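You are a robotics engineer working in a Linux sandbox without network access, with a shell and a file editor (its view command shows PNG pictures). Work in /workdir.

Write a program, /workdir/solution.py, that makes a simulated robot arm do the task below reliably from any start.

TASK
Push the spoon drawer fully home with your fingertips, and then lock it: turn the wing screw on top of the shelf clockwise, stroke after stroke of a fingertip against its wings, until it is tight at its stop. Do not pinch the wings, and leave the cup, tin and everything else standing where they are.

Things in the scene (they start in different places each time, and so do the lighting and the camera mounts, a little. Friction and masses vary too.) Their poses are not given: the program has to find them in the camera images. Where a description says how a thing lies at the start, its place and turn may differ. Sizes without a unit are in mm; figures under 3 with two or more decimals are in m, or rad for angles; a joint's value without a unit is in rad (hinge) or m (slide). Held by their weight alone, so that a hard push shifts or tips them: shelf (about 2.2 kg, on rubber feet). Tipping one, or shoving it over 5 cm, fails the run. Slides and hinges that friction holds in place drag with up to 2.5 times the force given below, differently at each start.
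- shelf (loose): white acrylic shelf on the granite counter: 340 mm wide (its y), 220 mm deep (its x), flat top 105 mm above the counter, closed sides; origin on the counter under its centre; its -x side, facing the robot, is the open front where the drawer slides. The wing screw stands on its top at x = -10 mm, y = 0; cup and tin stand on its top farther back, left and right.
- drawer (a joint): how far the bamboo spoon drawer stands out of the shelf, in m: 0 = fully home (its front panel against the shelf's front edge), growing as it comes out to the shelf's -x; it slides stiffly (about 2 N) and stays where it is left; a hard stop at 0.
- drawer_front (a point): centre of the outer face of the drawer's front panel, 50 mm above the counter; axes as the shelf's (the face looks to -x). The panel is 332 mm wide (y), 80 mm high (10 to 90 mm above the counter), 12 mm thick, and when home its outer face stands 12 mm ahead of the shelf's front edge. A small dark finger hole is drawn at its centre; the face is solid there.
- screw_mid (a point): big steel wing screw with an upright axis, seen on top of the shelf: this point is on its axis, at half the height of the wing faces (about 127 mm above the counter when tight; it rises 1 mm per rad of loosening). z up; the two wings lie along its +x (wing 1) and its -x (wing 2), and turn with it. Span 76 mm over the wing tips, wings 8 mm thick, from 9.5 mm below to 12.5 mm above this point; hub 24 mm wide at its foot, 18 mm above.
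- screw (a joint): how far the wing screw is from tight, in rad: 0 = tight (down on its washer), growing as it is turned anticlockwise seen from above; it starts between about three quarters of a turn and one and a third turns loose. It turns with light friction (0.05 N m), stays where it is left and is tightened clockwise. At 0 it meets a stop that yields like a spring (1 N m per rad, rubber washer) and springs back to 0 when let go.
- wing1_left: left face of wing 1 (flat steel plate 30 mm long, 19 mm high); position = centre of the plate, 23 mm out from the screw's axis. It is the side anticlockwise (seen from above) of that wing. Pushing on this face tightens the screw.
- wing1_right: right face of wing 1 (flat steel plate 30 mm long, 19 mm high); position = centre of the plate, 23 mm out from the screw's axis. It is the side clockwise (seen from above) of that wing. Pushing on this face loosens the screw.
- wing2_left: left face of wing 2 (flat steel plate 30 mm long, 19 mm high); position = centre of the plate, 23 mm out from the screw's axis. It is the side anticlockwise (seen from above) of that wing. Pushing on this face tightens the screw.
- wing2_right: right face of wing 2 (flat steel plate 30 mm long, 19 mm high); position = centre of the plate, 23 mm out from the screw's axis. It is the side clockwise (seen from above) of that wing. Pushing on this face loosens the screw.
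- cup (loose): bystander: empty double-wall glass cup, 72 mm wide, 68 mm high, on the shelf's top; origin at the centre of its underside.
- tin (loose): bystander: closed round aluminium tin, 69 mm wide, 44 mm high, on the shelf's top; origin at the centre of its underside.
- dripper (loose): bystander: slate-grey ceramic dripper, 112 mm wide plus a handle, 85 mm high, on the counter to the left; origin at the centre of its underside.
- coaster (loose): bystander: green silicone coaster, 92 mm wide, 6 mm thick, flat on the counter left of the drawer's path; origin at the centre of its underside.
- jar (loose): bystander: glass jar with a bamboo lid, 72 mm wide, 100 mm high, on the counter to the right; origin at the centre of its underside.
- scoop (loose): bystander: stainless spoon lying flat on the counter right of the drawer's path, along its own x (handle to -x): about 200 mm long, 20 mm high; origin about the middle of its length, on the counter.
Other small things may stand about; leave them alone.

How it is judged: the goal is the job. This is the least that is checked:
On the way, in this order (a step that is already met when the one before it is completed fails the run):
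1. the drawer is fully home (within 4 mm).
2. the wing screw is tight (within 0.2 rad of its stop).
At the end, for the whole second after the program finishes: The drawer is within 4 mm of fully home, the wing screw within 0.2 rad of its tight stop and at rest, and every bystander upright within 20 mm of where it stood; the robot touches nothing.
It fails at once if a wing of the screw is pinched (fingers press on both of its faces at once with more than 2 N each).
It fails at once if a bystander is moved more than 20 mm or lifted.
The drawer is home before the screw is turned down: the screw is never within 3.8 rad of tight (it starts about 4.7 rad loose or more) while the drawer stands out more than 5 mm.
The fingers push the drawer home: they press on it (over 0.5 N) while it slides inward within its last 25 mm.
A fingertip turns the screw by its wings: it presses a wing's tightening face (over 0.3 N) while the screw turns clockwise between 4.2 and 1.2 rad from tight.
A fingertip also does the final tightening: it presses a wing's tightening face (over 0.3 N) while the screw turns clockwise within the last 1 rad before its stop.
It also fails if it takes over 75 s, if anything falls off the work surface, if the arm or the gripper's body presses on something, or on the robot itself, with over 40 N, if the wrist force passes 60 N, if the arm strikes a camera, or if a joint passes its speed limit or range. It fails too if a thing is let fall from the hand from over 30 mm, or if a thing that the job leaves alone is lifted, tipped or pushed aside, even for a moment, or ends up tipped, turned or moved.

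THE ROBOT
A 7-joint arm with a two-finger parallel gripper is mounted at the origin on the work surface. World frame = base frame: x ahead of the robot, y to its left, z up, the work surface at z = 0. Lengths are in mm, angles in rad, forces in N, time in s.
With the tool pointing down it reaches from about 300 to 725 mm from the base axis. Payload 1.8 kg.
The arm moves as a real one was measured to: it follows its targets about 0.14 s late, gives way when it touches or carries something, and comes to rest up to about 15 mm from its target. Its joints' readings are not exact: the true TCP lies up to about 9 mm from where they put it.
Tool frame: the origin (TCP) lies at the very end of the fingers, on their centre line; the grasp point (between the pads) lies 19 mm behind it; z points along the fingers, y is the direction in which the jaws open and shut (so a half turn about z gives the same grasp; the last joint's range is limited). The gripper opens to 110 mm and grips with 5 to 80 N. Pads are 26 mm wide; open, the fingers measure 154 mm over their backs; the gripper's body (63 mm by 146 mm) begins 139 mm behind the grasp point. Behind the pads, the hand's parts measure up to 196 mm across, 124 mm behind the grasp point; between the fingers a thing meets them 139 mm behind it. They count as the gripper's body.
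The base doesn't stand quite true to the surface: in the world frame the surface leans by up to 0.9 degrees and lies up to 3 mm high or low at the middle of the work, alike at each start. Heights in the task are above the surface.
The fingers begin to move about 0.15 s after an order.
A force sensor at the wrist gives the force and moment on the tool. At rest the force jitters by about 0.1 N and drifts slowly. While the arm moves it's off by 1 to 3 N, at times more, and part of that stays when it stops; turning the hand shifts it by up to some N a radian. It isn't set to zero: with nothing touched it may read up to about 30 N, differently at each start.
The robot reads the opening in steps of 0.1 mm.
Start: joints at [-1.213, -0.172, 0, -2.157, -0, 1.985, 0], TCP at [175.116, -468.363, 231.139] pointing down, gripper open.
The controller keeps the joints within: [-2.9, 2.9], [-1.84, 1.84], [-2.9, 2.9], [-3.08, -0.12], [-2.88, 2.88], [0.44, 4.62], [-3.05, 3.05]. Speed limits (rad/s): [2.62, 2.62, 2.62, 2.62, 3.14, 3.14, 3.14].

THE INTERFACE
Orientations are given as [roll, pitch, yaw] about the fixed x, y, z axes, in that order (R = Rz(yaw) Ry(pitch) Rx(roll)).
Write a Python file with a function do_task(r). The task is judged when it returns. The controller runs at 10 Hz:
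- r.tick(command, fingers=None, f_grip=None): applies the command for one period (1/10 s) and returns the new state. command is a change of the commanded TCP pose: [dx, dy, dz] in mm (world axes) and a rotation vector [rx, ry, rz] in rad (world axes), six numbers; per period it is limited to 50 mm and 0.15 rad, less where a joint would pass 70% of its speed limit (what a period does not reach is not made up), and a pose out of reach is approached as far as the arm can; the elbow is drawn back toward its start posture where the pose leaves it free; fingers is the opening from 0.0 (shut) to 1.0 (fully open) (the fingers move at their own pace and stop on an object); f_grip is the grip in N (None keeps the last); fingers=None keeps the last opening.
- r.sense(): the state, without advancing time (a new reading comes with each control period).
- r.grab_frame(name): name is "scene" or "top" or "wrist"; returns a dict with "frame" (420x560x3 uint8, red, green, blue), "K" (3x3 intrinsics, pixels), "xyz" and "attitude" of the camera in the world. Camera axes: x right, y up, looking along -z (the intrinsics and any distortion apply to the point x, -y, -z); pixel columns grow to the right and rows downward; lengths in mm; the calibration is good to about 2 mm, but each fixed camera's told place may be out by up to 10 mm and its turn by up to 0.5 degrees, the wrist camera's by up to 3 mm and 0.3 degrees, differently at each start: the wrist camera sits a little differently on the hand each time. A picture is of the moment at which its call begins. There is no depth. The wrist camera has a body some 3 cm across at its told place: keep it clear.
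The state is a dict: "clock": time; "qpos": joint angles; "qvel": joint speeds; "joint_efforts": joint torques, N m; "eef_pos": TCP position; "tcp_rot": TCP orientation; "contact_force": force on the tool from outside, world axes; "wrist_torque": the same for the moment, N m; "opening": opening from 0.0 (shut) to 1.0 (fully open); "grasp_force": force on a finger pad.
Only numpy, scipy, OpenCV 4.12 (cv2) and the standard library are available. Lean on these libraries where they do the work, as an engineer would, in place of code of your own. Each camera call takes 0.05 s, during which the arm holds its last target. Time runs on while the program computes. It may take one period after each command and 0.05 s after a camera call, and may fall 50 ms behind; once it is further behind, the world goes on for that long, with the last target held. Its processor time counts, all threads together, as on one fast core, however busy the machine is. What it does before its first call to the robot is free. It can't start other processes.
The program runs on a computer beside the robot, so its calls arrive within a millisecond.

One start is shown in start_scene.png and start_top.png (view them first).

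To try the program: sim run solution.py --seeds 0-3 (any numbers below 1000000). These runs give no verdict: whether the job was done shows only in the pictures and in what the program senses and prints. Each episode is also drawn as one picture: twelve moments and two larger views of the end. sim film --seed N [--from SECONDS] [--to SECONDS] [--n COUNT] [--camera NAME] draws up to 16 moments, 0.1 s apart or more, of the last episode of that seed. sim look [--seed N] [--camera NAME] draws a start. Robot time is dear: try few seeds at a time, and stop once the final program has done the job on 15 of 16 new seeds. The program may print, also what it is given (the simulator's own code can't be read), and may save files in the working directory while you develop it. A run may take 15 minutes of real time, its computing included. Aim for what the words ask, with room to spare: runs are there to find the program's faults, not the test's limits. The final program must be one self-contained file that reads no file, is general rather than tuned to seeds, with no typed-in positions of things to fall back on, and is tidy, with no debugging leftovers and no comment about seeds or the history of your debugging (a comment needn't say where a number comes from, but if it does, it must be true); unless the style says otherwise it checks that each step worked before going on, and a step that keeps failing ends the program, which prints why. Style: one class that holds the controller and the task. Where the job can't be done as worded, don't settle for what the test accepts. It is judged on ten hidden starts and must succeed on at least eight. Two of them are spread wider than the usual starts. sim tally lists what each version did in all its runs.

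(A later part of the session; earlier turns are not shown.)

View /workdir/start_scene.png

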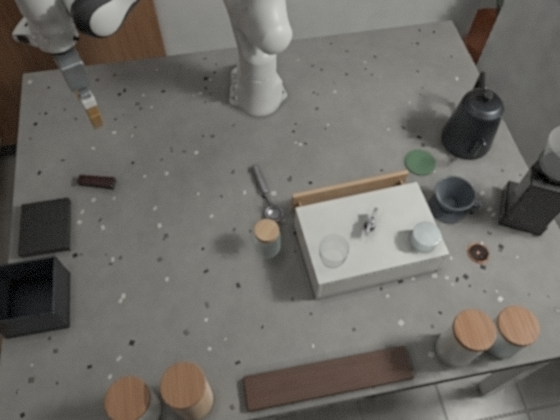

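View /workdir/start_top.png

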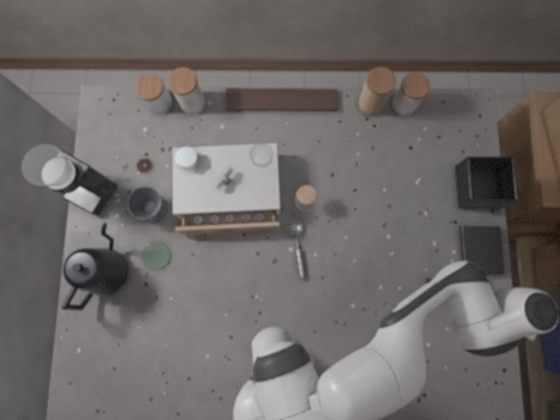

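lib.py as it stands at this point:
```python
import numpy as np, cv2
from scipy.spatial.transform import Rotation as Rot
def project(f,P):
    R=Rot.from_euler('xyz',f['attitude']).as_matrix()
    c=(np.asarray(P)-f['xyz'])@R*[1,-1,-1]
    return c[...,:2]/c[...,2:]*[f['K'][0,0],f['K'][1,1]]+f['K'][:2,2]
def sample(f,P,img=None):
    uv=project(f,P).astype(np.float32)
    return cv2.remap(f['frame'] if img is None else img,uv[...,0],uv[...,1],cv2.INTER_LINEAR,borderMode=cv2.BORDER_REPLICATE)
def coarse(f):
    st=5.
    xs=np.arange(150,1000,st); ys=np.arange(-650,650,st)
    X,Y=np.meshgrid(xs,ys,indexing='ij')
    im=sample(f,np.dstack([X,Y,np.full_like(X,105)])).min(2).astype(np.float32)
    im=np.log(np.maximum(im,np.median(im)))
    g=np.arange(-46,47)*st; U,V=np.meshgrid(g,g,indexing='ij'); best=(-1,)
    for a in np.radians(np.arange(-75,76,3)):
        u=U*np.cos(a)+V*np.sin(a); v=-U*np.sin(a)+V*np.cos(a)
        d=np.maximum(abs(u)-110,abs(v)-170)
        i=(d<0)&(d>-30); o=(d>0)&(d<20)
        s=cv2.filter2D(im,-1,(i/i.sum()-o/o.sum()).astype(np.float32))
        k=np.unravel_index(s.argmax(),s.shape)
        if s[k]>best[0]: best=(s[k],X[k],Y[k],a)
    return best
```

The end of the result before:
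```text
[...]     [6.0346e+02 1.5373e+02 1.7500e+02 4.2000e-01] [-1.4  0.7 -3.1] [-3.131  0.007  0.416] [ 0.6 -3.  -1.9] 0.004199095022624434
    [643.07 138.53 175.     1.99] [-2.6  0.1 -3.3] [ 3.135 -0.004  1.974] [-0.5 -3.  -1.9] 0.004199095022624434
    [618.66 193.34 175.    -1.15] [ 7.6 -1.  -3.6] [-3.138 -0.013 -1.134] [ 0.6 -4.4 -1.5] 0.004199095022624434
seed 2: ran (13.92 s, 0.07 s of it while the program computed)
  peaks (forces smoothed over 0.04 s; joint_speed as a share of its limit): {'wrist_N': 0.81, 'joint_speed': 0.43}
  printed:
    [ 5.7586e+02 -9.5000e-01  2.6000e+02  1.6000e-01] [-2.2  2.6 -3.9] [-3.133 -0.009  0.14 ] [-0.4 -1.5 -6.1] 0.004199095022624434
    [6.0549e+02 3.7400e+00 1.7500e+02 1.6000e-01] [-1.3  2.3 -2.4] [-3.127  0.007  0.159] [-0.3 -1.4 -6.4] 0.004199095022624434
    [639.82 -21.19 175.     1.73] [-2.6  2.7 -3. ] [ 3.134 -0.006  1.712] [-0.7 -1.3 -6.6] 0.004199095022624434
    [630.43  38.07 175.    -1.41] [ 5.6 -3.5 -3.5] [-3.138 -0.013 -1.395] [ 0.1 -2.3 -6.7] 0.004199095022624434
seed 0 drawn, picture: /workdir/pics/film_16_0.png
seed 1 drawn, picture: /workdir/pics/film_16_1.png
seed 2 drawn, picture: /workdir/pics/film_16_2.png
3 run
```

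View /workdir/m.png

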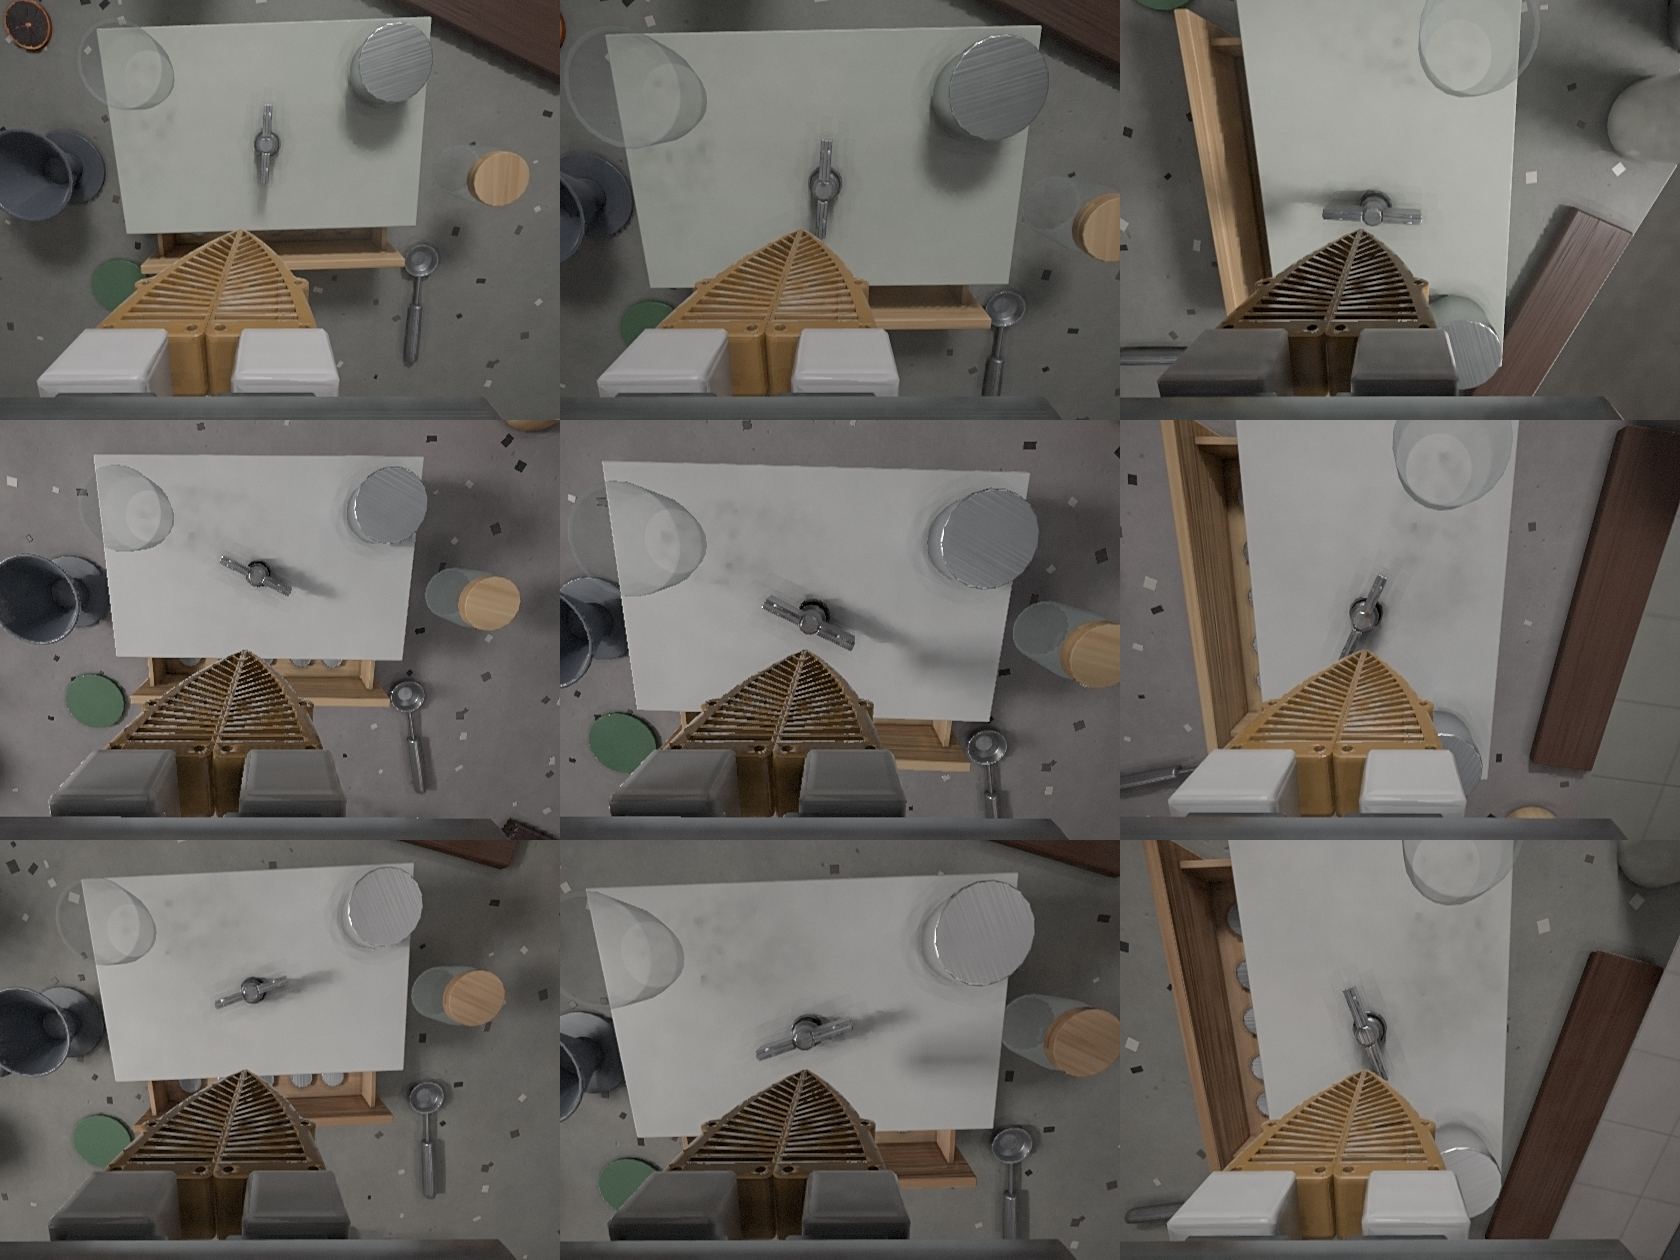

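```bash
cd /workdir; cat > t1.py <<'E'
from lib import *
import glob,pickle
from scipy.optimize import least_squares
np.set_printoptions(suppress=True,precision=3,linewidth=150)
def W(p,P):
    return Rot.from_euler('xyz',p[3:]).apply(P.reshape(-1,3)).reshape(P.shape)+p[:3]
def fit(f,p,tilt):
    g=cv2.GaussianBlur(f['frame'].min(2).astype(np.float32),(0,0),.7)
    t=np.linspace(-.95,.95,40); o=np.ones(40); z=0*o
    P=np.vstack([np.c_[110*o,170*t,z],np.c_[-110*o,170*t,z],np.c_[110*t,170*o,z],np.c_[110*t,-170*o,z]])
    N=np.repeat([[1,0,0],[-1,0,0],[0,1,0],[0,-1,0]],40,0)
    for reach in (35,10,4):
        d=np.arange(-reach,reach+.01,.25)
        Q=W(p,P[:,None]+d[None,:,None]*N[:,None]); v=sample(f,Q,g)
        gr=v[:,:-8]-v[:,8:]; k=gr.argmax(1); ok=gr.max(1)>8
        q=Q[np.arange(len(Q)),k+4][ok]
        def res(p):
            R=Rot.from_euler('xyz',p[3:]).as_matrix()
            c=(f['xyz']-p[:3])@R; ray=(q-f['xyz'])@R
            h=c-ray*c[2]/ray[:,2:]
            return np.r_[((h-P[ok])*N[ok]).sum(1),np.repeat(p[3:5]*tilt,30)]
        s=least_squares(res,p,loss='cauchy',f_scale=reach/8,x_scale=[1,1,1,.01,.01,.01]); p=s.x
    return p,(abs(s.fun[:-60])<1).sum(),np.median(abs(s.fun[:-60]))
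if __name__=='__main__':
  for pth in sorted(glob.glob('data/w_*')):
    d=pickle.load(open(pth,'rb')); x,y,a=d['c']; print(d['c'])
    for f,s,_ in d['fr']:
        R=Rot.from_euler('xyz',s['tcp_rot'])
        print(*fit(f,np.array([x,y,105,0,0,a]),1),'cam',R.inv().apply(f['xyz']-s['eef_pos']),(R.inv()*Rot.from_euler('xyz',f['attitude'])).as_euler('xyz'),project(f,s['eef_pos']))
  d=pickle.load(open('data/start_191903.pkl','rb')); f=d['wrist']; s=d['s']; R=Rot.from_euler('xyz',s['tcp_rot'])
  im=cv2.resize(f['frame'][...,::-1],None,fx=3,fy=3,interpolation=cv2.INTER_CUBIC)
  for y in (-55,55):
    for x in (-13,0,13):
      for z in (0,-20,-40,-60,-80):
        cv2.circle(im,tuple((project(f,s['eef_pos']+R.apply([x,y,z]))*3+1).astype(int)),3,(0,255,0),-1)
  f,s,_=pickle.load(open('data/w_191903.pkl','rb'))['fr'][1];R=Rot.from_euler('xyz',s['tcp_rot'])
  im2=cv2.resize(f['frame'][...,::-1],None,fx=3,fy=3,interpolation=cv2.INTER_CUBIC)
  for y in (-20,-10,0,10,20):
      for z in (0,-20,-40,-60,-80):
        cv2.circle(im2,tuple((project(f,s['eef_pos']+R.apply([10,y,z]))*3+1).astype(int)),3,(0,255,0),-1)
  cv2.imwrite('m.png',np.vstack([im[620:],im2[380:1100]]))
E
python3 t1.py
```

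View /workdir/m.png

```text
(np.float64(640.0), np.float64(170.0), np.float64(0.4188790204786391))
[648.263 160.821 112.107   0.005  -0.007   0.433] 151 0.23242823300623172 cam [  81.051   24.029 -222.342] [ 2.896 -0.002  1.57 ] [243.55  242.963]
[648.081 160.882 112.469   0.003  -0.005   0.433] 133 0.18938248463037155 cam [  81.05    24.035 -222.339] [ 2.896 -0.002  1.57 ] [243.54  242.961]
[624.04  206.425 112.802  -0.004  -0.053   0.433] 88 0.14448723439765132 cam [  81.055   24.038 -222.337] [ 2.896 -0.002  1.57 ] [243.537 242.972]
[662.831 149.627 119.396   0.006   0.135   0.436] 73 0.20979793966664317 cam [  81.047   24.038 -222.338] [ 2.896 -0.002  1.57 ] [243.536 242.959]
(np.float64(645.0), np.float64(10.0), np.float64(0.15707963267948966))
[637.686   9.172 111.126  -0.001  -0.005   0.132] 148 0.22833232379903734 cam [  81.052   24.035 -222.344] [ 2.896 -0.002  1.57 ] [243.539 242.964]
[637.15    9.176 111.319   0.     -0.006   0.131] 132 0.22058074529674343 cam [  81.052   24.048 -222.345] [ 2.896 -0.002  1.57 ] [243.525 242.966]
[644.997  44.26  113.094  -0.001   0.201   0.131] 70 0.25981690453821216 cam [  81.063   24.039 -222.337] [ 2.896 -0.002  1.57 ] [243.536 242.981]
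[634.181  26.341 109.581   0.004  -0.051   0.131] 86 0.18146683654914852 cam [  81.056   24.04  -222.339] [ 2.896 -0.002  1.57 ] [243.537 242.969]
(np.float64(655.0), np.float64(95.0), np.float64(0.2617993877991494))
[650.413  98.315 112.447   0.009  -0.004   0.29 ] 146 0.21074256713919226 cam [  81.048   24.038 -222.342] [ 2.896 -0.002  1.57 ] [243.537 242.957]
[650.041  97.708 112.819   0.009  -0.006   0.29 ] 132 0.21438862299407901 cam [  81.05    24.037 -222.341] [ 2.896 -0.002  1.57 ] [243.54  242.961]
[650.006 150.903 121.775  -0.088   0.299   0.237] 62 0.5414615670317175 cam [  81.043   24.036 -222.341] [ 2.896 -0.002  1.57 ] [243.544 242.953]
[676.124  55.421 134.034   0.007   0.309   0.293] 68 0.26138414864452386 cam [  81.045   24.034 -222.342] [ 2.896 -0.002  1.57 ] [243.542 242.953]
```

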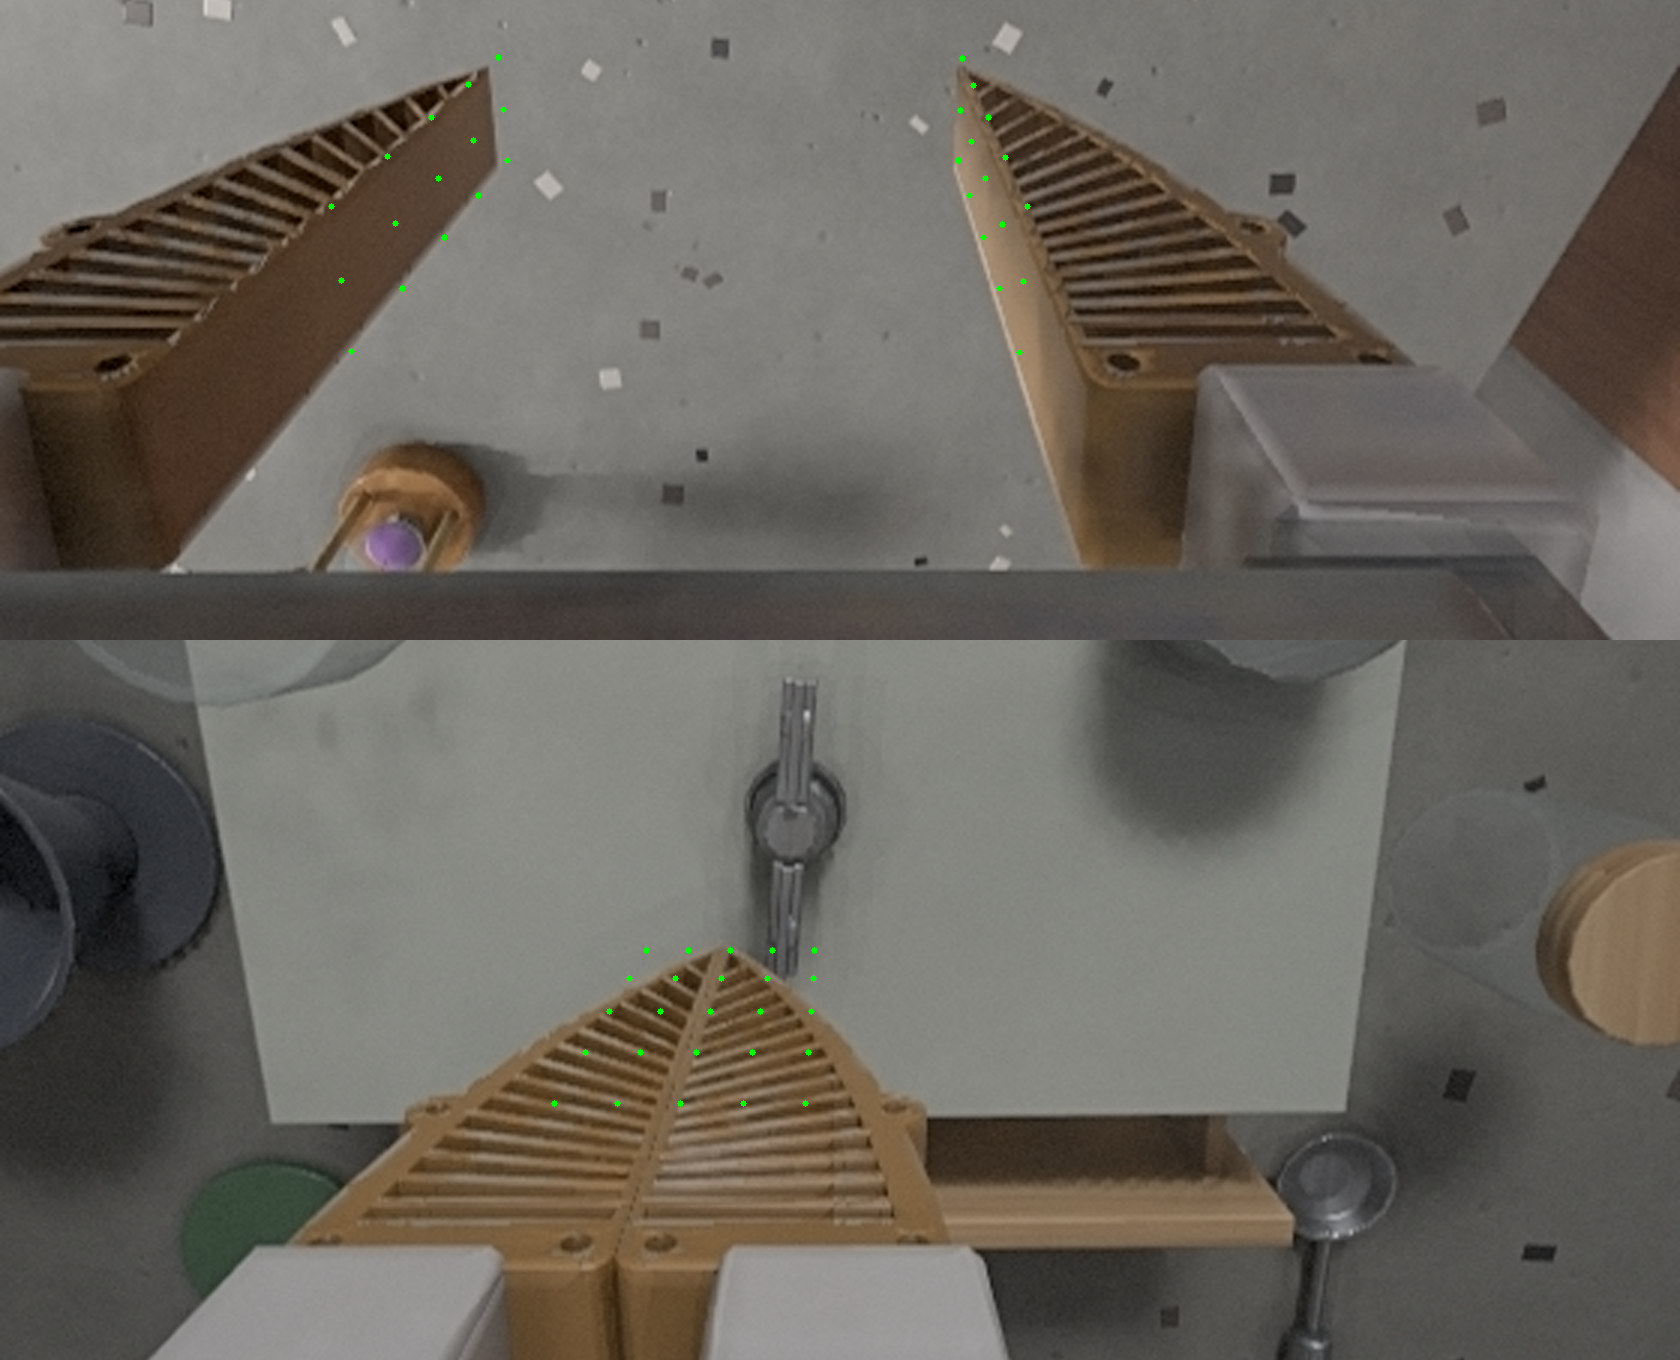

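```bash
cd /workdir; cat > solution.py <<'E'
"""Push the spoon drawer home, then tighten the wing screw with fingertip strokes.

The shut fingers point down and push with their flat side, so they cannot pinch a wing.
The shelf is measured with the wrist camera, which shares the errors of the joint readings,
so those errors cancel. The shelf frame has its origin at the centre of the shelf's top.
Units: mm, rad, N, s.
"""
from collections import deque

import cv2
import numpy as np
from scipy.optimize import least_squares
from scipy.spatial.transform import Rotation

PERIOD = 0.1
FINGER_HALF_WIDTH = 13.0
FULL_OPENING = 110.0

# The things, in the shelf frame.
HALF_DEPTH, HALF_WIDTH, SHELF_HEIGHT = 110.0, 170.0, 105.0
PANEL_HOME_X, PANEL_TOP_Z = -122.0, -15.0
SCREW_X = -10.0
WING_LENGTH, WING_HALF_THICKNESS, WING_HALF_HEIGHT = 38.0, 4.0, 11.0
WING_Z = 27.0                # middle of the wings, about half way through their travel

# Fingertip places, in the shelf frame.
VIEW_POINT = (-65.0, 0.0, 165.0)
HOVER_Z, STROKE_Z, PUSH_Z = 62.0, 18.0, -36.0

DRAWER_GAP = 14.0            # between the fingers and the panel on the way down
DRAWER_STOP_FORCE = 9.0
DRAWER_TOLERANCE = 3.0

STROKE_RADIUS = 28.0
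STROKE_RATE = 0.55
STROKE_LEAD = 0.35           # the fingertip comes down this angle behind the wing
STROKE_END = np.radians(45)  # from the line base-to-screw; suits the wrist's range and the reach
SHORTEST_STROKE = np.radians(8)
TOE_IN = 0.15                # turns the outer finger toward the wing, for the longer lever
SCREW_STOP_FORCE = 8.5
SPRING_BACK = 0.05           # a released wing that returns this far was pressed into the stop
MAX_STROKES = 7
LAST_STROKE_TIME = 60.0


class StepFailed(Exception):
    """A step could not be done; the message says why."""


class DrawerLocker:
    """The arm's controller, the perception and the task."""

    def __init__(self, robot):
        self.robot = robot
        self.state = robot.sense()
        self.goal = np.r_[self.state["eef_pos"], self.state["tcp_rot"][2]]  # x, y, z, yaw
        self.commanded = self.goal.copy()
        self.recent_goals = deque([self.goal[:3]] * 3, maxlen=3)
        self.trim = np.zeros(3)
        self.fingers = 1.0
        self.shelf = None    # x, y, z, roll, pitch, yaw of the shelf frame
        self.axis_sightings = deque(maxlen=2)

    # ---------------------------------------------------------------- motion

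    def step(self, goal, gain=0.25):
        """Command one period, integrating the arm's position error into a trim."""
        self.goal = np.array(goal, float)
        target = self.goal + np.r_[self.trim, 0.0]
        dx, dy, dz, turn = target - self.commanded
        self.commanded = target
        self.state = self.robot.tick([dx, dy, dz, 0.0, 0.0, turn], self.fingers, 20.0)
        self.recent_goals.append(self.goal[:3])
        due = 0.4 * self.recent_goals[0] + 0.6 * self.recent_goals[1]  # the arm follows late
        self.trim = np.clip(self.trim + gain * (due - self.state["eef_pos"]), -20.0, 20.0)

    def path_to(self, goal, speed):
        """Poses of a straight, smoothly timed move with the given peak speed."""
        change = np.asarray(goal) - self.goal
        duration = max(1.5 * np.linalg.norm(change[:3]) / speed, 1.5 * abs(change[3]) / 1.4, 0.4)
        t = np.linspace(0.0, 1.0, int(np.ceil(duration / PERIOD)) + 1)[1:, None]
        return self.goal + change * (3 * t**2 - 2 * t**3)

    def move(self, goal, speed=250.0):
        for pose in self.path_to(goal, speed):
            self.step(pose, gain=0.05)

    def hold(self, periods, gain=0.25):
        for _ in range(periods):
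            self.step(self.goal, gain)

    def settle(self):
        """Wait, a second at most, until the arm is at its goal."""
        self.hold(3)
        for _ in range(7):
            if np.linalg.norm(self.state["eef_pos"] - self.goal[:3]) < 1.5:
                break
            self.hold(1)

    def at_height(self, height):
        """The present goal, moved to a height above the shelf's top."""
        x, y, _ = self.to_shelf(self.goal[:3])
        return np.r_[self.to_world([x, y, height]), self.goal[3]]

    def lift(self):
        self.move(self.at_height(HOVER_Z), speed=150.0)

    def lower(self, height):
        """Go down to a height; on meeting anything, go back up and return False."""
        unloaded = self.state["contact_force"][2]
        for pose in self.path_to(self.at_height(height), speed=70.0):
            self.step(pose)
            if self.state["contact_force"][2] - unloaded > 6.0:
                self.lift()
                return False
        self.settle()
        return True

    def resistance(self, unloaded, heading):
        """Force that opposes a level push along a heading."""
        force = self.state["contact_force"] - unloaded
        return -force[:2] @ [np.cos(heading), np.sin(heading)]

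    # -------------------------------------------------------------- geometry

    @staticmethod
    def matrix(attitude):
        return Rotation.from_euler("xyz", attitude).as_matrix()

    @staticmethod
    def turned(x, y, angle):
        return x * np.cos(angle) - y * np.sin(angle), x * np.sin(angle) + y * np.cos(angle)

    @staticmethod
    def grid(xs, ys, z):
        x, y = np.meshgrid(xs, ys, indexing="ij")
        return np.dstack([x, y, np.full(x.shape, z)])

    def to_world(self, points):
        return np.asarray(points) @ self.matrix(self.shelf[3:]).T + self.shelf[:3]

    def to_shelf(self, points):
        return (points - self.shelf[:3]) @ self.matrix(self.shelf[3:])

    def facing_shelf(self, point):
        return np.r_[self.to_world(point), self.shelf[5]]

    @property
    def axis(self):
        """The screw's centre. The camera mount's error cancels between opposite hand yaws."""
        return np.mean(self.axis_sightings, axis=0)

    def against_wing(self, angle, height=STROKE_Z):
        """Hand pose with the fingertip at the tightening face of a wing lying at this angle."""
        x, y = self.turned(STROKE_RADIUS, WING_HALF_THICKNESS + FINGER_HALF_WIDTH, angle)
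        return np.r_[self.axis + [x, y, height - WING_Z], angle - np.pi / 2 - TOE_IN]

    # ------------------------------------------------------------ perception

    def project(self, view, points):
        local = (points - view["xyz"]) @ self.matrix(view["attitude"]) * [1, -1, -1]
        pixels = local @ view["K"].T
        return (pixels[..., :2] / pixels[..., 2:]).astype(np.float32)

    def sample(self, view, image, points):
        """An image's values at a grid of world points; NaN outside the picture."""
        return cv2.remap(image, self.project(view, points), None, cv2.INTER_LINEAR,
                         borderValue=np.nan)

    def wrist_view(self):
        """The wrist camera's view, and its colours with NaN where the fingers are."""
        view = self.robot.grab_frame("wrist")
        colours = cv2.GaussianBlur(view["frame"].astype(np.float32), (0, 0), 0.7)
        inner = self.state["opening"] * FULL_OPENING / 2
        sections = ((2, 16, 5), (-45, 16, 24), (-105, 22, 45), (-150, 22, 45))
        for side in (-1, 1):
            corners = np.array([(x, side * (inner + y), z) for z, half_width, back in sections
                                for x in (-half_width, half_width) for y in (-4, back)])
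            corners = corners @ self.matrix(self.state["tcp_rot"]).T + self.state["eef_pos"]
            outline = cv2.convexHull(self.project(view, corners).astype(np.int32))
            cv2.fillConvexPoly(colours, outline, (np.nan,) * 3)
        return view, colours

    def spot_shelf(self, camera):
        """Rough shelf pose: the bright rectangle of its size in a fixed camera's picture."""
        view = self.robot.grab_frame(camera)
        cell = 5.0
        plane = self.grid(np.arange(150, 1000, cell), np.arange(-650, 650, cell), SHELF_HEIGHT)
        white = self.sample(view, view["frame"].min(axis=2).astype(np.float32), plane)
        white = np.log1p(np.fmax(white, np.nanmedian(white)))
        x, y = np.mgrid[-46:47, -46:47] * cell
        candidates = []
        for yaw in np.radians(np.arange(-75, 76, 3)):
            u, v = self.turned(x, y, -yaw)
            beyond = np.maximum(abs(u) - HALF_DEPTH, abs(v) - HALF_WIDTH)
            inside, outside = abs(beyond + 15) < 15, abs(beyond - 10) < 10
            score = cv2.filter2D(white, -1, inside / inside.sum() - outside / outside.sum())
            _, peak, _, (column, row) = cv2.minMaxLoc(score)
            candidates.append((peak, *plane[row, column], 0.0, 0.0, yaw))
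        contrast, *pose = max(candidates)
        return np.array(pose) if contrast > 0.12 else None

    def fit_shelf(self, view, colours):
        """Refine the shelf pose on the four edges of its top; return whether they all fit."""
        white = colours.min(axis=2)
        count = 40
        normals = np.repeat([[1.0, 0, 0], [-1, 0, 0], [0, 1, 0], [0, -1, 0]], count, axis=0)
        along = np.tile(np.linspace(-0.95, 0.95, count), 4)[:, None]
        rim = (normals + along * normals[:, [1, 0, 2]]) * [HALF_DEPTH, HALF_WIDTH, 0]

        def misfit(pose, rays, seen, levelling):
            axes = self.matrix(pose[3:])
            eye, rays = (view["xyz"] - pose[:3]) @ axes, rays @ axes
            hits = eye - rays * eye[2] / rays[:, 2:]
            return np.r_[((hits - rim) * normals).sum(axis=1) * seen,
                         np.repeat(pose[3:5] * levelling, count)]

        before = self.shelf
        for reach, levelling in ((35, 100), (10, 30), (4, 5)):
            offsets = np.arange(-reach, reach, 0.25)[:, None]
            lines = self.to_world(rim[:, None] + offsets * normals[:, None])
            values = self.sample(view, white, lines)
            drop = np.nan_to_num(values[:, :-8] - values[:, 8:])
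            seen = drop.max(axis=1) > 6
            rays = lines[np.arange(len(rim)), drop.argmax(axis=1) + 4] - view["xyz"]
            fit = least_squares(misfit, self.shelf, args=(rays, seen, levelling), loss="cauchy",
                                f_scale=reach / 8, x_scale=[1, 1, 1, 0.01, 0.01, 0.01])
            self.shelf = fit.x
        support = (seen & (abs(fit.fun[:len(rim)]) < 1.2)).reshape(4, count).mean(axis=1)
        if support.min() > 0.25 and support.mean() > 0.5 and abs(fit.x[2] - SHELF_HEIGHT) < 25:
            return True
        self.shelf = before
        return False

    def drawer_extension(self, view, colours):
        """How far the drawer stands out, from the outer edge of its bamboo panel; or None."""
        warmth = (colours[..., 0] - colours[..., 2]) / (colours.sum(axis=2) + 30)
        out = np.arange(-10.0, 150.0, 0.25)
        plane = self.grid(PANEL_HOME_X - out, np.arange(-150.0, 151.0, 3.0), PANEL_TOP_Z)
        values = np.ma.masked_invalid(self.sample(view, warmth, self.to_world(plane)))
        profile = np.ma.median(values, axis=1)
        counter = np.percentile(profile.compressed(), 20)
        profile = (profile - counter).filled(0.0) * (values.count(axis=1) > 20)
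        bamboo = np.flatnonzero(profile > max(0.04, 0.5 * profile.max()))
        return out[bamboo[-1]] if len(bamboo) else None

    def wing_template(self, angle, lean, cell):
        """Kernel that responds to the dark outline of the wings, seen along a leaning ray."""
        radius = int(50 / cell)
        corners = np.array([np.add(self.turned(u, v, angle), lean * z)
                            for u in (-WING_LENGTH, WING_LENGTH)
                            for v in (-WING_HALF_THICKNESS, WING_HALF_THICKNESS)
                            for z in (-WING_HALF_HEIGHT, WING_HALF_HEIGHT)])
        outline = cv2.convexHull(((corners[:, ::-1] / cell + radius) * 16).astype(np.int32))
        shape = np.zeros((2 * radius + 1,) * 2, np.uint8)
        cv2.fillConvexPoly(shape, outline, 255, cv2.LINE_AA, shift=4)
        kernel = cv2.Laplacian(cv2.GaussianBlur(shape.astype(np.float32), (0, 0), 1.2 / cell), -1)
        cv2.circle(kernel, (radius, radius), int(18 / cell), 0, -1)  # hub and washer
        return kernel

    def sight_wings(self):
        """The screw's centre and the wings' world angle (modulo a half turn)."""
        cell = 0.7
        span = np.arange(-62.0, 62.0, cell)
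        plane = self.grid(span, span, 0.0) + self.axis
        for _ in range(3):
            view, colours = self.wrist_view()
            patch = self.sample(view, colours.mean(axis=2), plane)
            hidden = np.isnan(patch).astype(np.uint8)
            patch = cv2.inpaint(np.nan_to_num(patch).astype(np.uint8), hidden, 2, cv2.INPAINT_NS)
            ray = self.axis - view["xyz"]

            def match(angle):
                kernel = self.wing_template(angle, ray[:2] / ray[2], cell)
                scores = cv2.matchTemplate(patch.astype(np.float32), kernel, cv2.TM_CCOEFF)
                _, peak, _, (column, row) = cv2.minMaxLoc(scores)
                return peak, angle, row + len(kernel) // 2, column + len(kernel) // 2

            rough = [match(angle) for angle in np.radians(np.arange(0, 180, 4))]
            near = max(rough)[1] + np.radians(np.arange(-3, 3.1, 0.5))
            peak, angle, row, column = max(map(match, near))
            if peak > 1.8 * np.median([found[0] for found in rough]):
                return plane[row, column], angle
            self.hold(1, gain=0.0)
        raise StepFailed("the screw's wings cannot be made out")

    # ------------------------------------------------------------------ task

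    def survey(self):
        """From above, measure the shelf and return the drawer's extension; None if unseen."""
        for raised in (0.0, 40.0):
            self.move(self.facing_shelf(np.add(VIEW_POINT, [0, 0, raised])), speed=380.0)
            self.settle()
            view, colours = self.wrist_view()
            if self.fit_shelf(view, colours):
                extension = self.drawer_extension(view, colours)
                if extension is not None:
                    return extension
        return None

    def find_drawer(self):
        for camera in ("top", "scene"):
            self.shelf = self.spot_shelf(camera)
            extension = None if self.shelf is None else self.survey()
            if extension is not None:
                return extension
        raise StepFailed("the shelf and its drawer were not found")

    def push_drawer(self, extension):
        """Come down ahead of the panel's middle and push until the drawer resists."""
        home = PANEL_HOME_X - FINGER_HALF_WIDTH
        x = home - extension - DRAWER_GAP
        self.fingers = 0.0
        self.move(self.facing_shelf([x, 0.0, HOVER_Z]), speed=180.0)
        self.settle()
        if self.state["opening"] > 0.05:
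            raise StepFailed("the fingers did not shut")
        if not self.lower(PUSH_Z):
            return
        unloaded = self.state["contact_force"]
        while x < home + 20.0:
            remaining = home - self.to_shelf(self.state["eef_pos"])[0]
            limit = DRAWER_STOP_FORCE + (0.0 if remaining < 7.0 else 4.0)
            if self.resistance(unloaded, self.shelf[5]) > limit:
                break
            x += np.interp(remaining, [8.0, 25.0], [8.0, 30.0]) * PERIOD
            self.step(self.facing_shelf([x, 0.0, PUSH_Z]), gain=0.1)
        self.move(self.facing_shelf([min(x, home) - 20.0, 0.0, PUSH_Z]), speed=80.0)
        self.lift()

    def close_drawer(self, extension):
        for _ in range(3):
            self.push_drawer(extension)
            extension = self.survey()
            if extension is None:
                raise StepFailed("the drawer cannot be seen after the push")
            print(f"after the push the drawer is {extension:.1f} mm out")
            if extension < DRAWER_TOLERANCE:
                return
        raise StepFailed("the drawer does not go home")

    @staticmethod
    def wing_nearest(angle, reference):
        return reference + (angle - reference + np.pi / 2) % np.pi - np.pi / 2

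    def track_wing(self, reference):
        """Update the screw's centre; return the angle of the wing nearest a reference angle."""
        centre, angle = self.sight_wings()
        self.axis_sightings.append(centre)
        return self.wing_nearest(angle, reference)

    def stroke(self, wing, end):
        """Push a wing clockwise to `end` or into the stop; return its angle and if it is tight."""
        self.move(self.against_wing(wing + STROKE_LEAD, HOVER_Z))
        self.settle()
        wing = self.track_wing(wing)
        angle = wing + STROKE_LEAD
        self.move(self.against_wing(angle, HOVER_Z))
        if not self.lower(STROKE_Z):
            print("the fingertip met something on the way down")
            return wing, False

        unloaded = self.state["contact_force"]
        resisted = False
        while angle > end and not resisted:
            angle -= STROKE_RATE * PERIOD
            self.step(self.against_wing(angle))
            resisted = self.resistance(unloaded, angle - np.pi / 2) > SCREW_STOP_FORCE
        pressed = self.wing_nearest(self.sight_wings()[1], angle) if resisted else None

        for back in np.linspace(0.0, 0.6 if resisted else STROKE_LEAD, 7)[1:]:
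            self.step(self.against_wing(angle + back))
        self.lift()
        self.settle()
        released = self.track_wing(angle)
        print(f"the stroke turned the screw {wing - released:.2f} rad")
        return released, resisted and released - pressed > SPRING_BACK

    def tighten_screw(self):
        self.axis_sightings.append(self.to_world([SCREW_X, 0.0, WING_Z]))
        end = np.arctan2(self.axis[1], self.axis[0]) + STROKE_END
        _, wing = self.sight_wings()
        for _ in range(MAX_STROKES):
            if self.state["clock"] > LAST_STROKE_TIME:
                raise StepFailed("no time is left for another stroke")
            wing = self.wing_nearest(wing, end + SHORTEST_STROKE + np.pi / 2)
            wing, tight = self.stroke(wing, end)
            if tight:
                return
        raise StepFailed(f"the screw is not at its stop after {MAX_STROKES} strokes")

    def run(self):
        try:
            extension = self.find_drawer()
            print(f"the drawer is {extension:.1f} mm out")
            self.close_drawer(extension)
            self.tighten_screw()
            print("done: the drawer is home, and the screw sprang back from its stop")
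        except StepFailed as reason:
            print(f"stopped: {reason}")


def do_task(r):
    DrawerLocker(r).run()
E
cat > t2.py <<'E'
import glob,pickle,time,numpy as np,cv2
from solution import *
np.set_printoptions(suppress=True,precision=3,linewidth=150)
class F:
    def sense(s): return s.s
    def grab_frame(s,n): return s.f
ims=[]
for pth in sorted(glob.glob('data/w_*')):
    d=pickle.load(open(pth,'rb')); r=F(); r.s=d['fr'][0][1]; r.f=d['top']; c=DrawerLocker(r)
    c.shelf=c.spot_shelf('top'); r.f=d['fr'][0][0]; v,col=c.wrist_view(); print(c.fit_shelf(v,col),c.shelf,c.drawer_extension(v,col))
    c.axis_sightings.append(c.to_world([-10,0,WING_Z])); row=[cv2.resize(np.nan_to_num(col).astype(np.uint8)[...,::-1],(400,300))]
    for f,s,_ in d['fr']:
        r.f=f;c.state=s;t=time.time();p,a=c.sight_wings();print(p-c.axis,a,time.time()-t)
        im=cv2.resize(f['frame'][...,::-1],None,fx=2,fy=2);u=(c.project(f,p)*2).astype(int)
        for k in(-38,0,38): cv2.circle(im,tuple((c.project(f,p+[k*np.cos(a),k*np.sin(a),0])*2+.5).astype(int)),2,(0,255,0),-1)
        row.append(im[u[1]-150:u[1]+150,u[0]-150:u[0]+150])
    ims.append(np.hstack(row))
cv2.imwrite('m.png',np.vstack(ims))
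C=np.array([l[0][:3] for l in d['log']]);P=np.array([l[1]['eef_pos'] for l in d['log']]);n=np.arange(len(C))
for lag in(.6,.8,1,1.2,1.4,1.6,1.8): print(lag,np.std(np.array([np.interp(n-lag,n,C[:,i]) for i in range(3)]).T-P,axis=0))
E
python3 t2.py
```

View /workdir/m.png

```text
True [648.282 160.811 112.101   0.005  -0.007   0.433] 48.5
[-2.5  3.1  0. ] 0.22689280275926285 0.07552027702331543
[-5.3  2.4  0. ] 0.22689280275926285 0.07461667060852051
[-0.4 -3.9  0. ] 0.32288591161895097 0.07408833503723145
[ 5.2 -1.8  0. ] 0.5148721293383273 0.07388162612915039
True [637.651   9.13  111.141  -0.001  -0.004   0.132] 48.0
[-0.4 -0.4  0. ] 1.2740903539558606 0.07115387916564941
[-1.1 -0.4  0. ] 1.2653637076958888 0.07199978828430176
[ 9.4 -7.4  0. ] 1.5009831567151233 0.07164144515991211
[-1.8  7.3  0. ] 1.3264502315156905 0.07213139533996582
True [650.341  98.337 112.564   0.008  -0.005   0.29 ] 62.75
[1.  2.4 0. ] 2.2427480888127134 0.0718691349029541
[-3.2 -1.1  0. ] 2.0856684561332237 0.07261252403259277
[ 1.7 -3.9  0. ] 2.103121748653167 0.07266950607299805
[2.4 7.3 0. ] 2.0420352248333655 0.07272028923034668
0.6 [6.538 8.845 3.024]
0.8 [5.611 7.256 2.591]
1 [4.865 5.757 2.181]
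1.2 [4.318 4.518 1.798]
1.4 [4.131 3.709 1.479]
1.6 [4.351 3.626 1.274]
1.8 [4.923 4.313 1.239]
```

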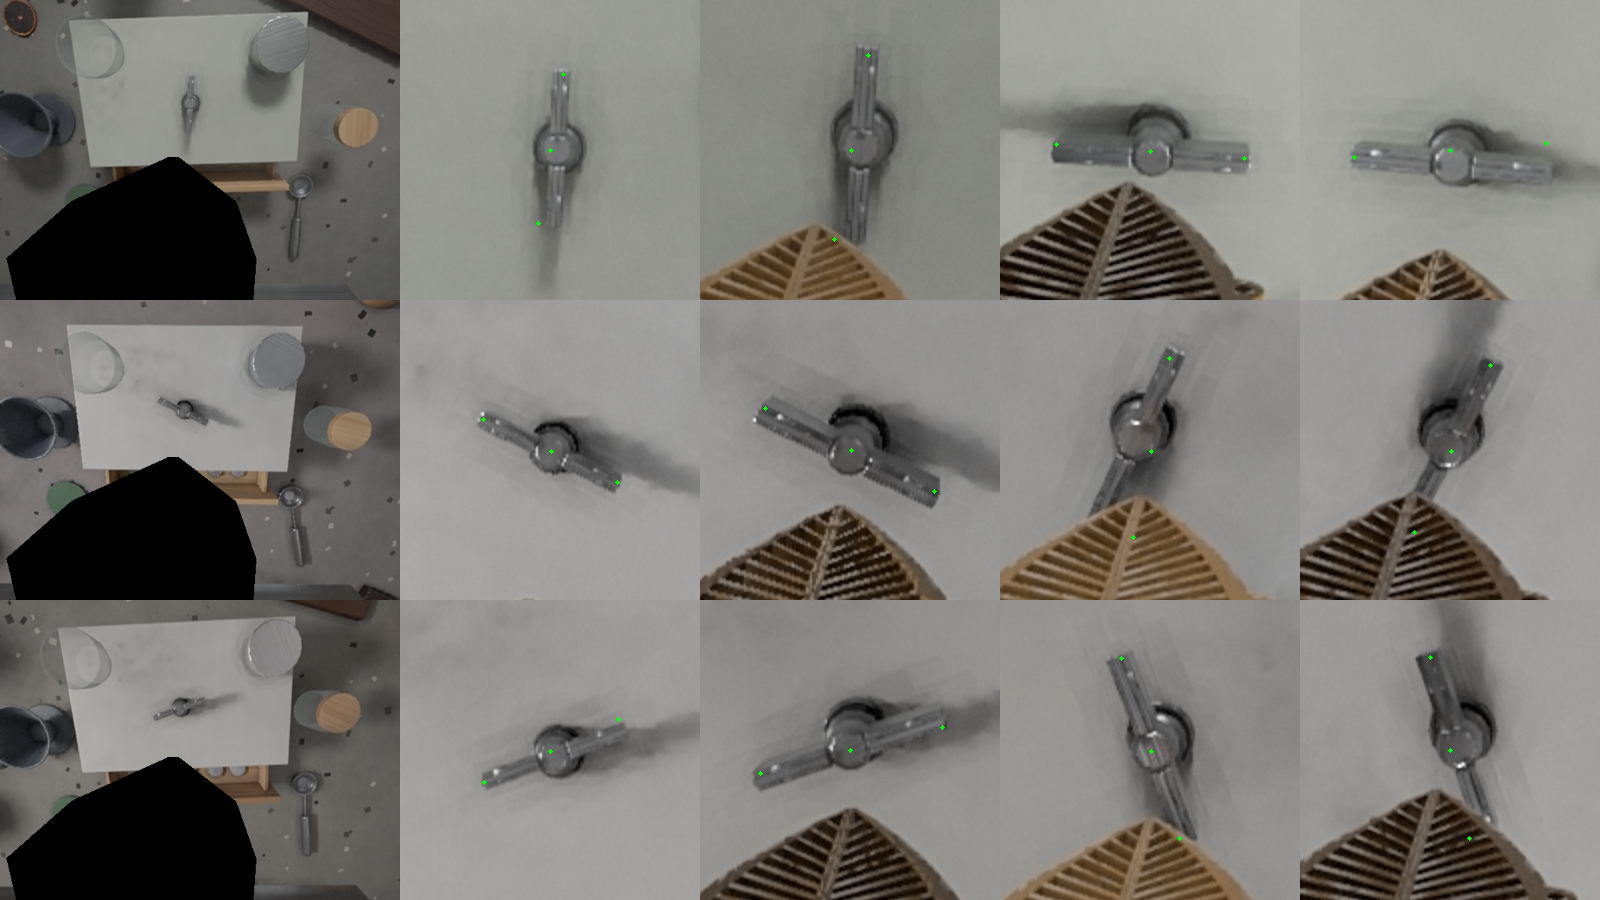

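```bash
cd /workdir; python3 - <<'E'
s=open('solution.py').read()
a=s.index('        radius = int(50 / cell)'); b=s.index('    def sight_wings')
s=s[:a]+'''        radius = int(50 / cell)
        x, y = np.mgrid[-radius:radius + 1, -radius:radius + 1] * cell
        along, across = self.turned(x, y, -angle)
        smear = np.abs(self.turned(*lean, -angle)) * (WING_HALF_HEIGHT - WING_HALF_THICKNESS)
        beyond = np.maximum(abs(along) - WING_LENGTH - smear[0],
                            abs(across) - WING_HALF_THICKNESS - smear[1])
        shape = np.clip(0.5 - beyond / cell, 0.0, 1.0).astype(np.float32)
        kernel = cv2.Laplacian(cv2.GaussianBlur(shape, (0, 0), 1.3 / cell), -1)
        kernel[abs(along) < 18] = 0.0  # hub and washer
        return kernel

'''+s[b:]
open('solution.py','w').write(s)
E
python3 t2.py | head -15
```

View /workdir/m.png

```text
True [648.282 160.811 112.101   0.005  -0.007   0.433] 48.5
[-1.8  3.1  0. ] 0.22689280275926285 0.09388589859008789
[-3.9  3.1  0. ] 0.21816615649929122 0.08839082717895508
[-0.4 -4.6  0. ] 0.35779249665883756 0.08613228797912598
[ 6.6 -1.1  0. ] 0.5061454830783556 0.0852353572845459
True [637.651   9.13  111.141  -0.001  -0.004   0.132] 48.0
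[-1.1 -0.4  0. ] 1.2653637076958888 0.08448648452758789
[-2.5 -1.1  0. ] 1.2653637076958888 0.08642721176147461
[10.1 -6.   0. ] 1.5184364492350666 0.08411884307861328
[-1.8  5.9  0. ] 1.317723585255719 0.08392214775085449
True [650.341  98.337 112.564   0.008  -0.005   0.29 ] 62.75
[ 2.4 -8.8  0. ] 2.076941809873252 0.0863637924194336
[-4.6  1.   0. ] 2.1118483949131384 0.08448076248168945
[ 1.7 -3.2  0. ] 2.1467549799530254 0.08837008476257324
[2.4 6.6 0. ] 2.076941809873252 0.09108781814575195
```

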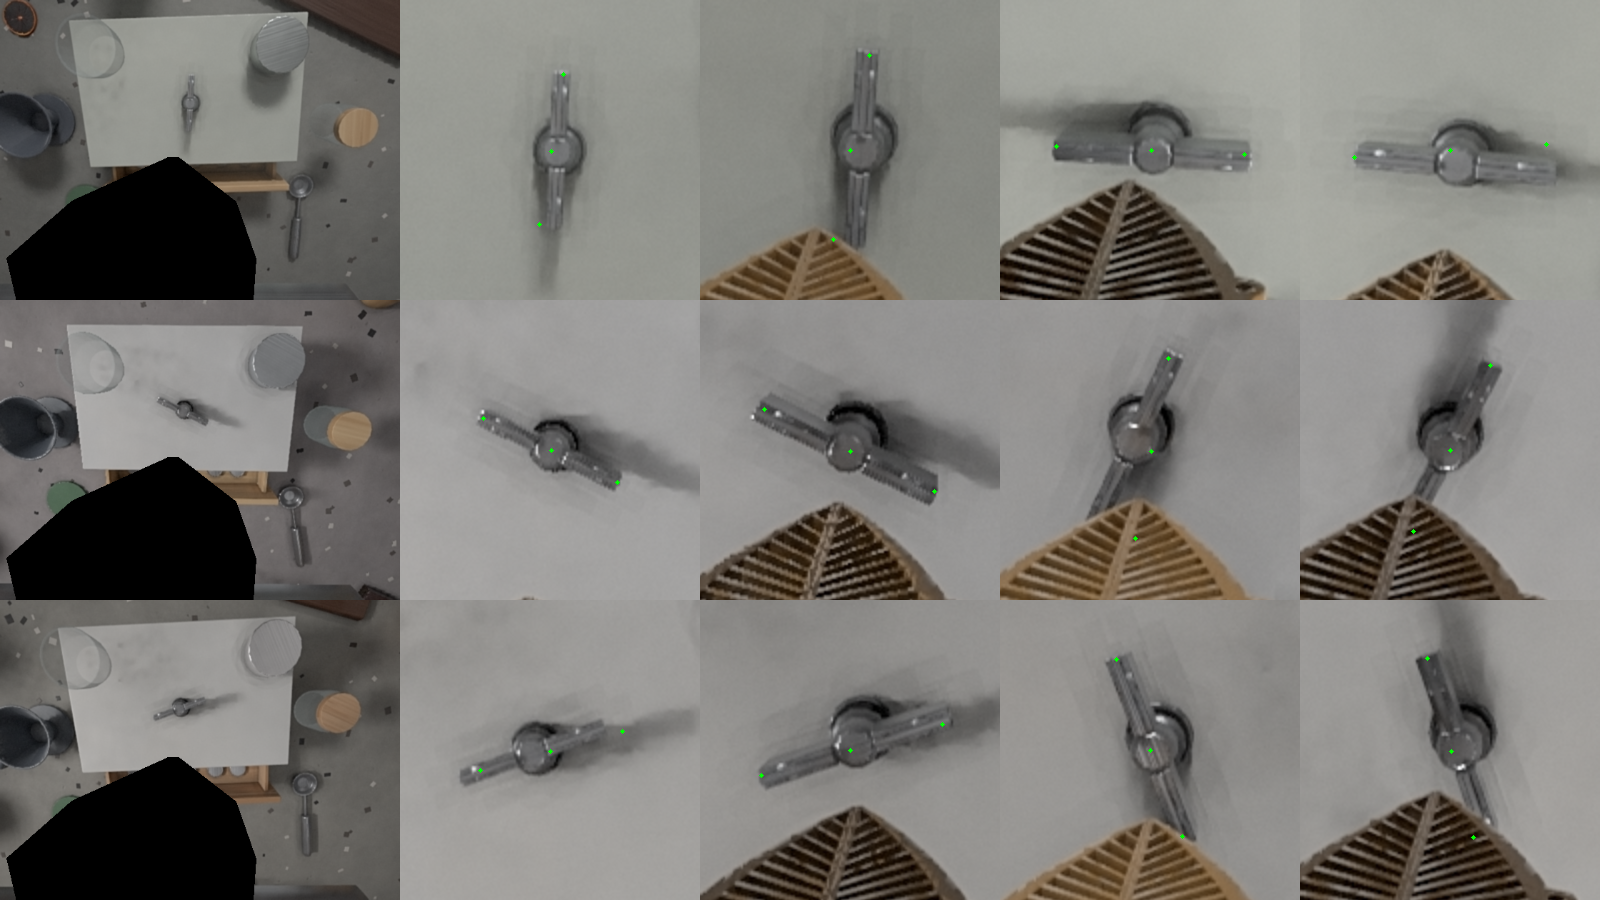

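```bash
cd /workdir; cat > t3.py <<'E'
import glob,pickle,time,numpy as np,cv2
from solution import *
np.set_printoptions(suppress=True,precision=1,linewidth=200)
class F:
    def sense(s): return s.s
    def grab_frame(s,n): return s.f
d=pickle.load(open('data/w_191903.pkl','rb')); r=F(); r.s=d['fr'][0][1]; r.f=d['top']; c=DrawerLocker(r)
c.shelf=c.spot_shelf('top'); r.f=d['fr'][0][0]; v,col=c.wrist_view(); c.fit_shelf(v,col)
c.axis_sightings.append(c.to_world([-10,0,WING_Z]));rows=[]
for i in (0,3):
    r.f,c.state,_=d['fr'][i]; v,col=c.wrist_view()
    span=np.arange(-71,72)*.7; p=c.sample(v,col.mean(2),c.grid(span,span,0.)+c.axis); ray=c.axis-v['xyz']
    k=c.wing_template(.38,ray[:2]/ray[2],.7); print(ray,k.sum(),abs(k).sum()); print(p[110,70:105]); print(k[110,70:105]*100)
    rows.append(np.hstack([np.nan_to_num(p)*1.4,128+k*1500,np.nan_to_num(p)*1.4+k*500]))
cv2.imwrite('m.png',cv2.resize(np.vstack(rows).clip(0,255).astype(np.uint8),None,fx=3,fy=3))
E
python3 t3.py
```

View /workdir/m.png

```text
[ -18.1    6.3 -339.3] 0.0550777 56.377777
[138.7 138.4 137.9 135.8 133.6 133.  133.5 133.  127.1 116.6 106.5 120.8 133.9 141.  131.9 122.  115.2 113.2 116.1 127.1 129.7 128.6 126.3 129.2 133.6 135.4 136.5 137.4 140.3 142.8 145.1 146.3 146.9
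 147.  147.4]
[ 0.   0.   0.   0.1  0.4  1.4  3.2  5.5  6.6  4.8  0.1 -4.6 -6.6 -5.6 -3.3 -1.4 -0.6 -0.5 -1.2 -2.9 -5.2 -6.6 -5.2 -0.7  4.2  6.5  5.8  3.5  1.6  0.5  0.1  0.   0.   0.   0. ]
[   2.2   45.4 -255.6] 0.05063507 58.903984
[146.7 143.4 141.2 140.6 141.  142.4 143.3 141.  132.8 125.1 120.9 119.4 116.8 113.6 113.5 113.7 113.6 111.1 113.5 118.8 120.2 117.  114.2 114.5 114.4 120.4 132.6 143.5 146.6 148.2 149.4 150.9 153.5
 155.8 157. ]
[ 0.   0.   0.2  0.7  1.9  3.9  6.1  6.4  3.4 -1.6 -5.7 -6.5 -4.8 -2.5 -1.  -0.3 -0.1 -0.1 -0.2 -0.9 -2.2 -4.4 -6.4 -6.  -2.4  2.8  6.2  6.3  4.3  2.1  0.8  0.2  0.   0.   0. ]
```

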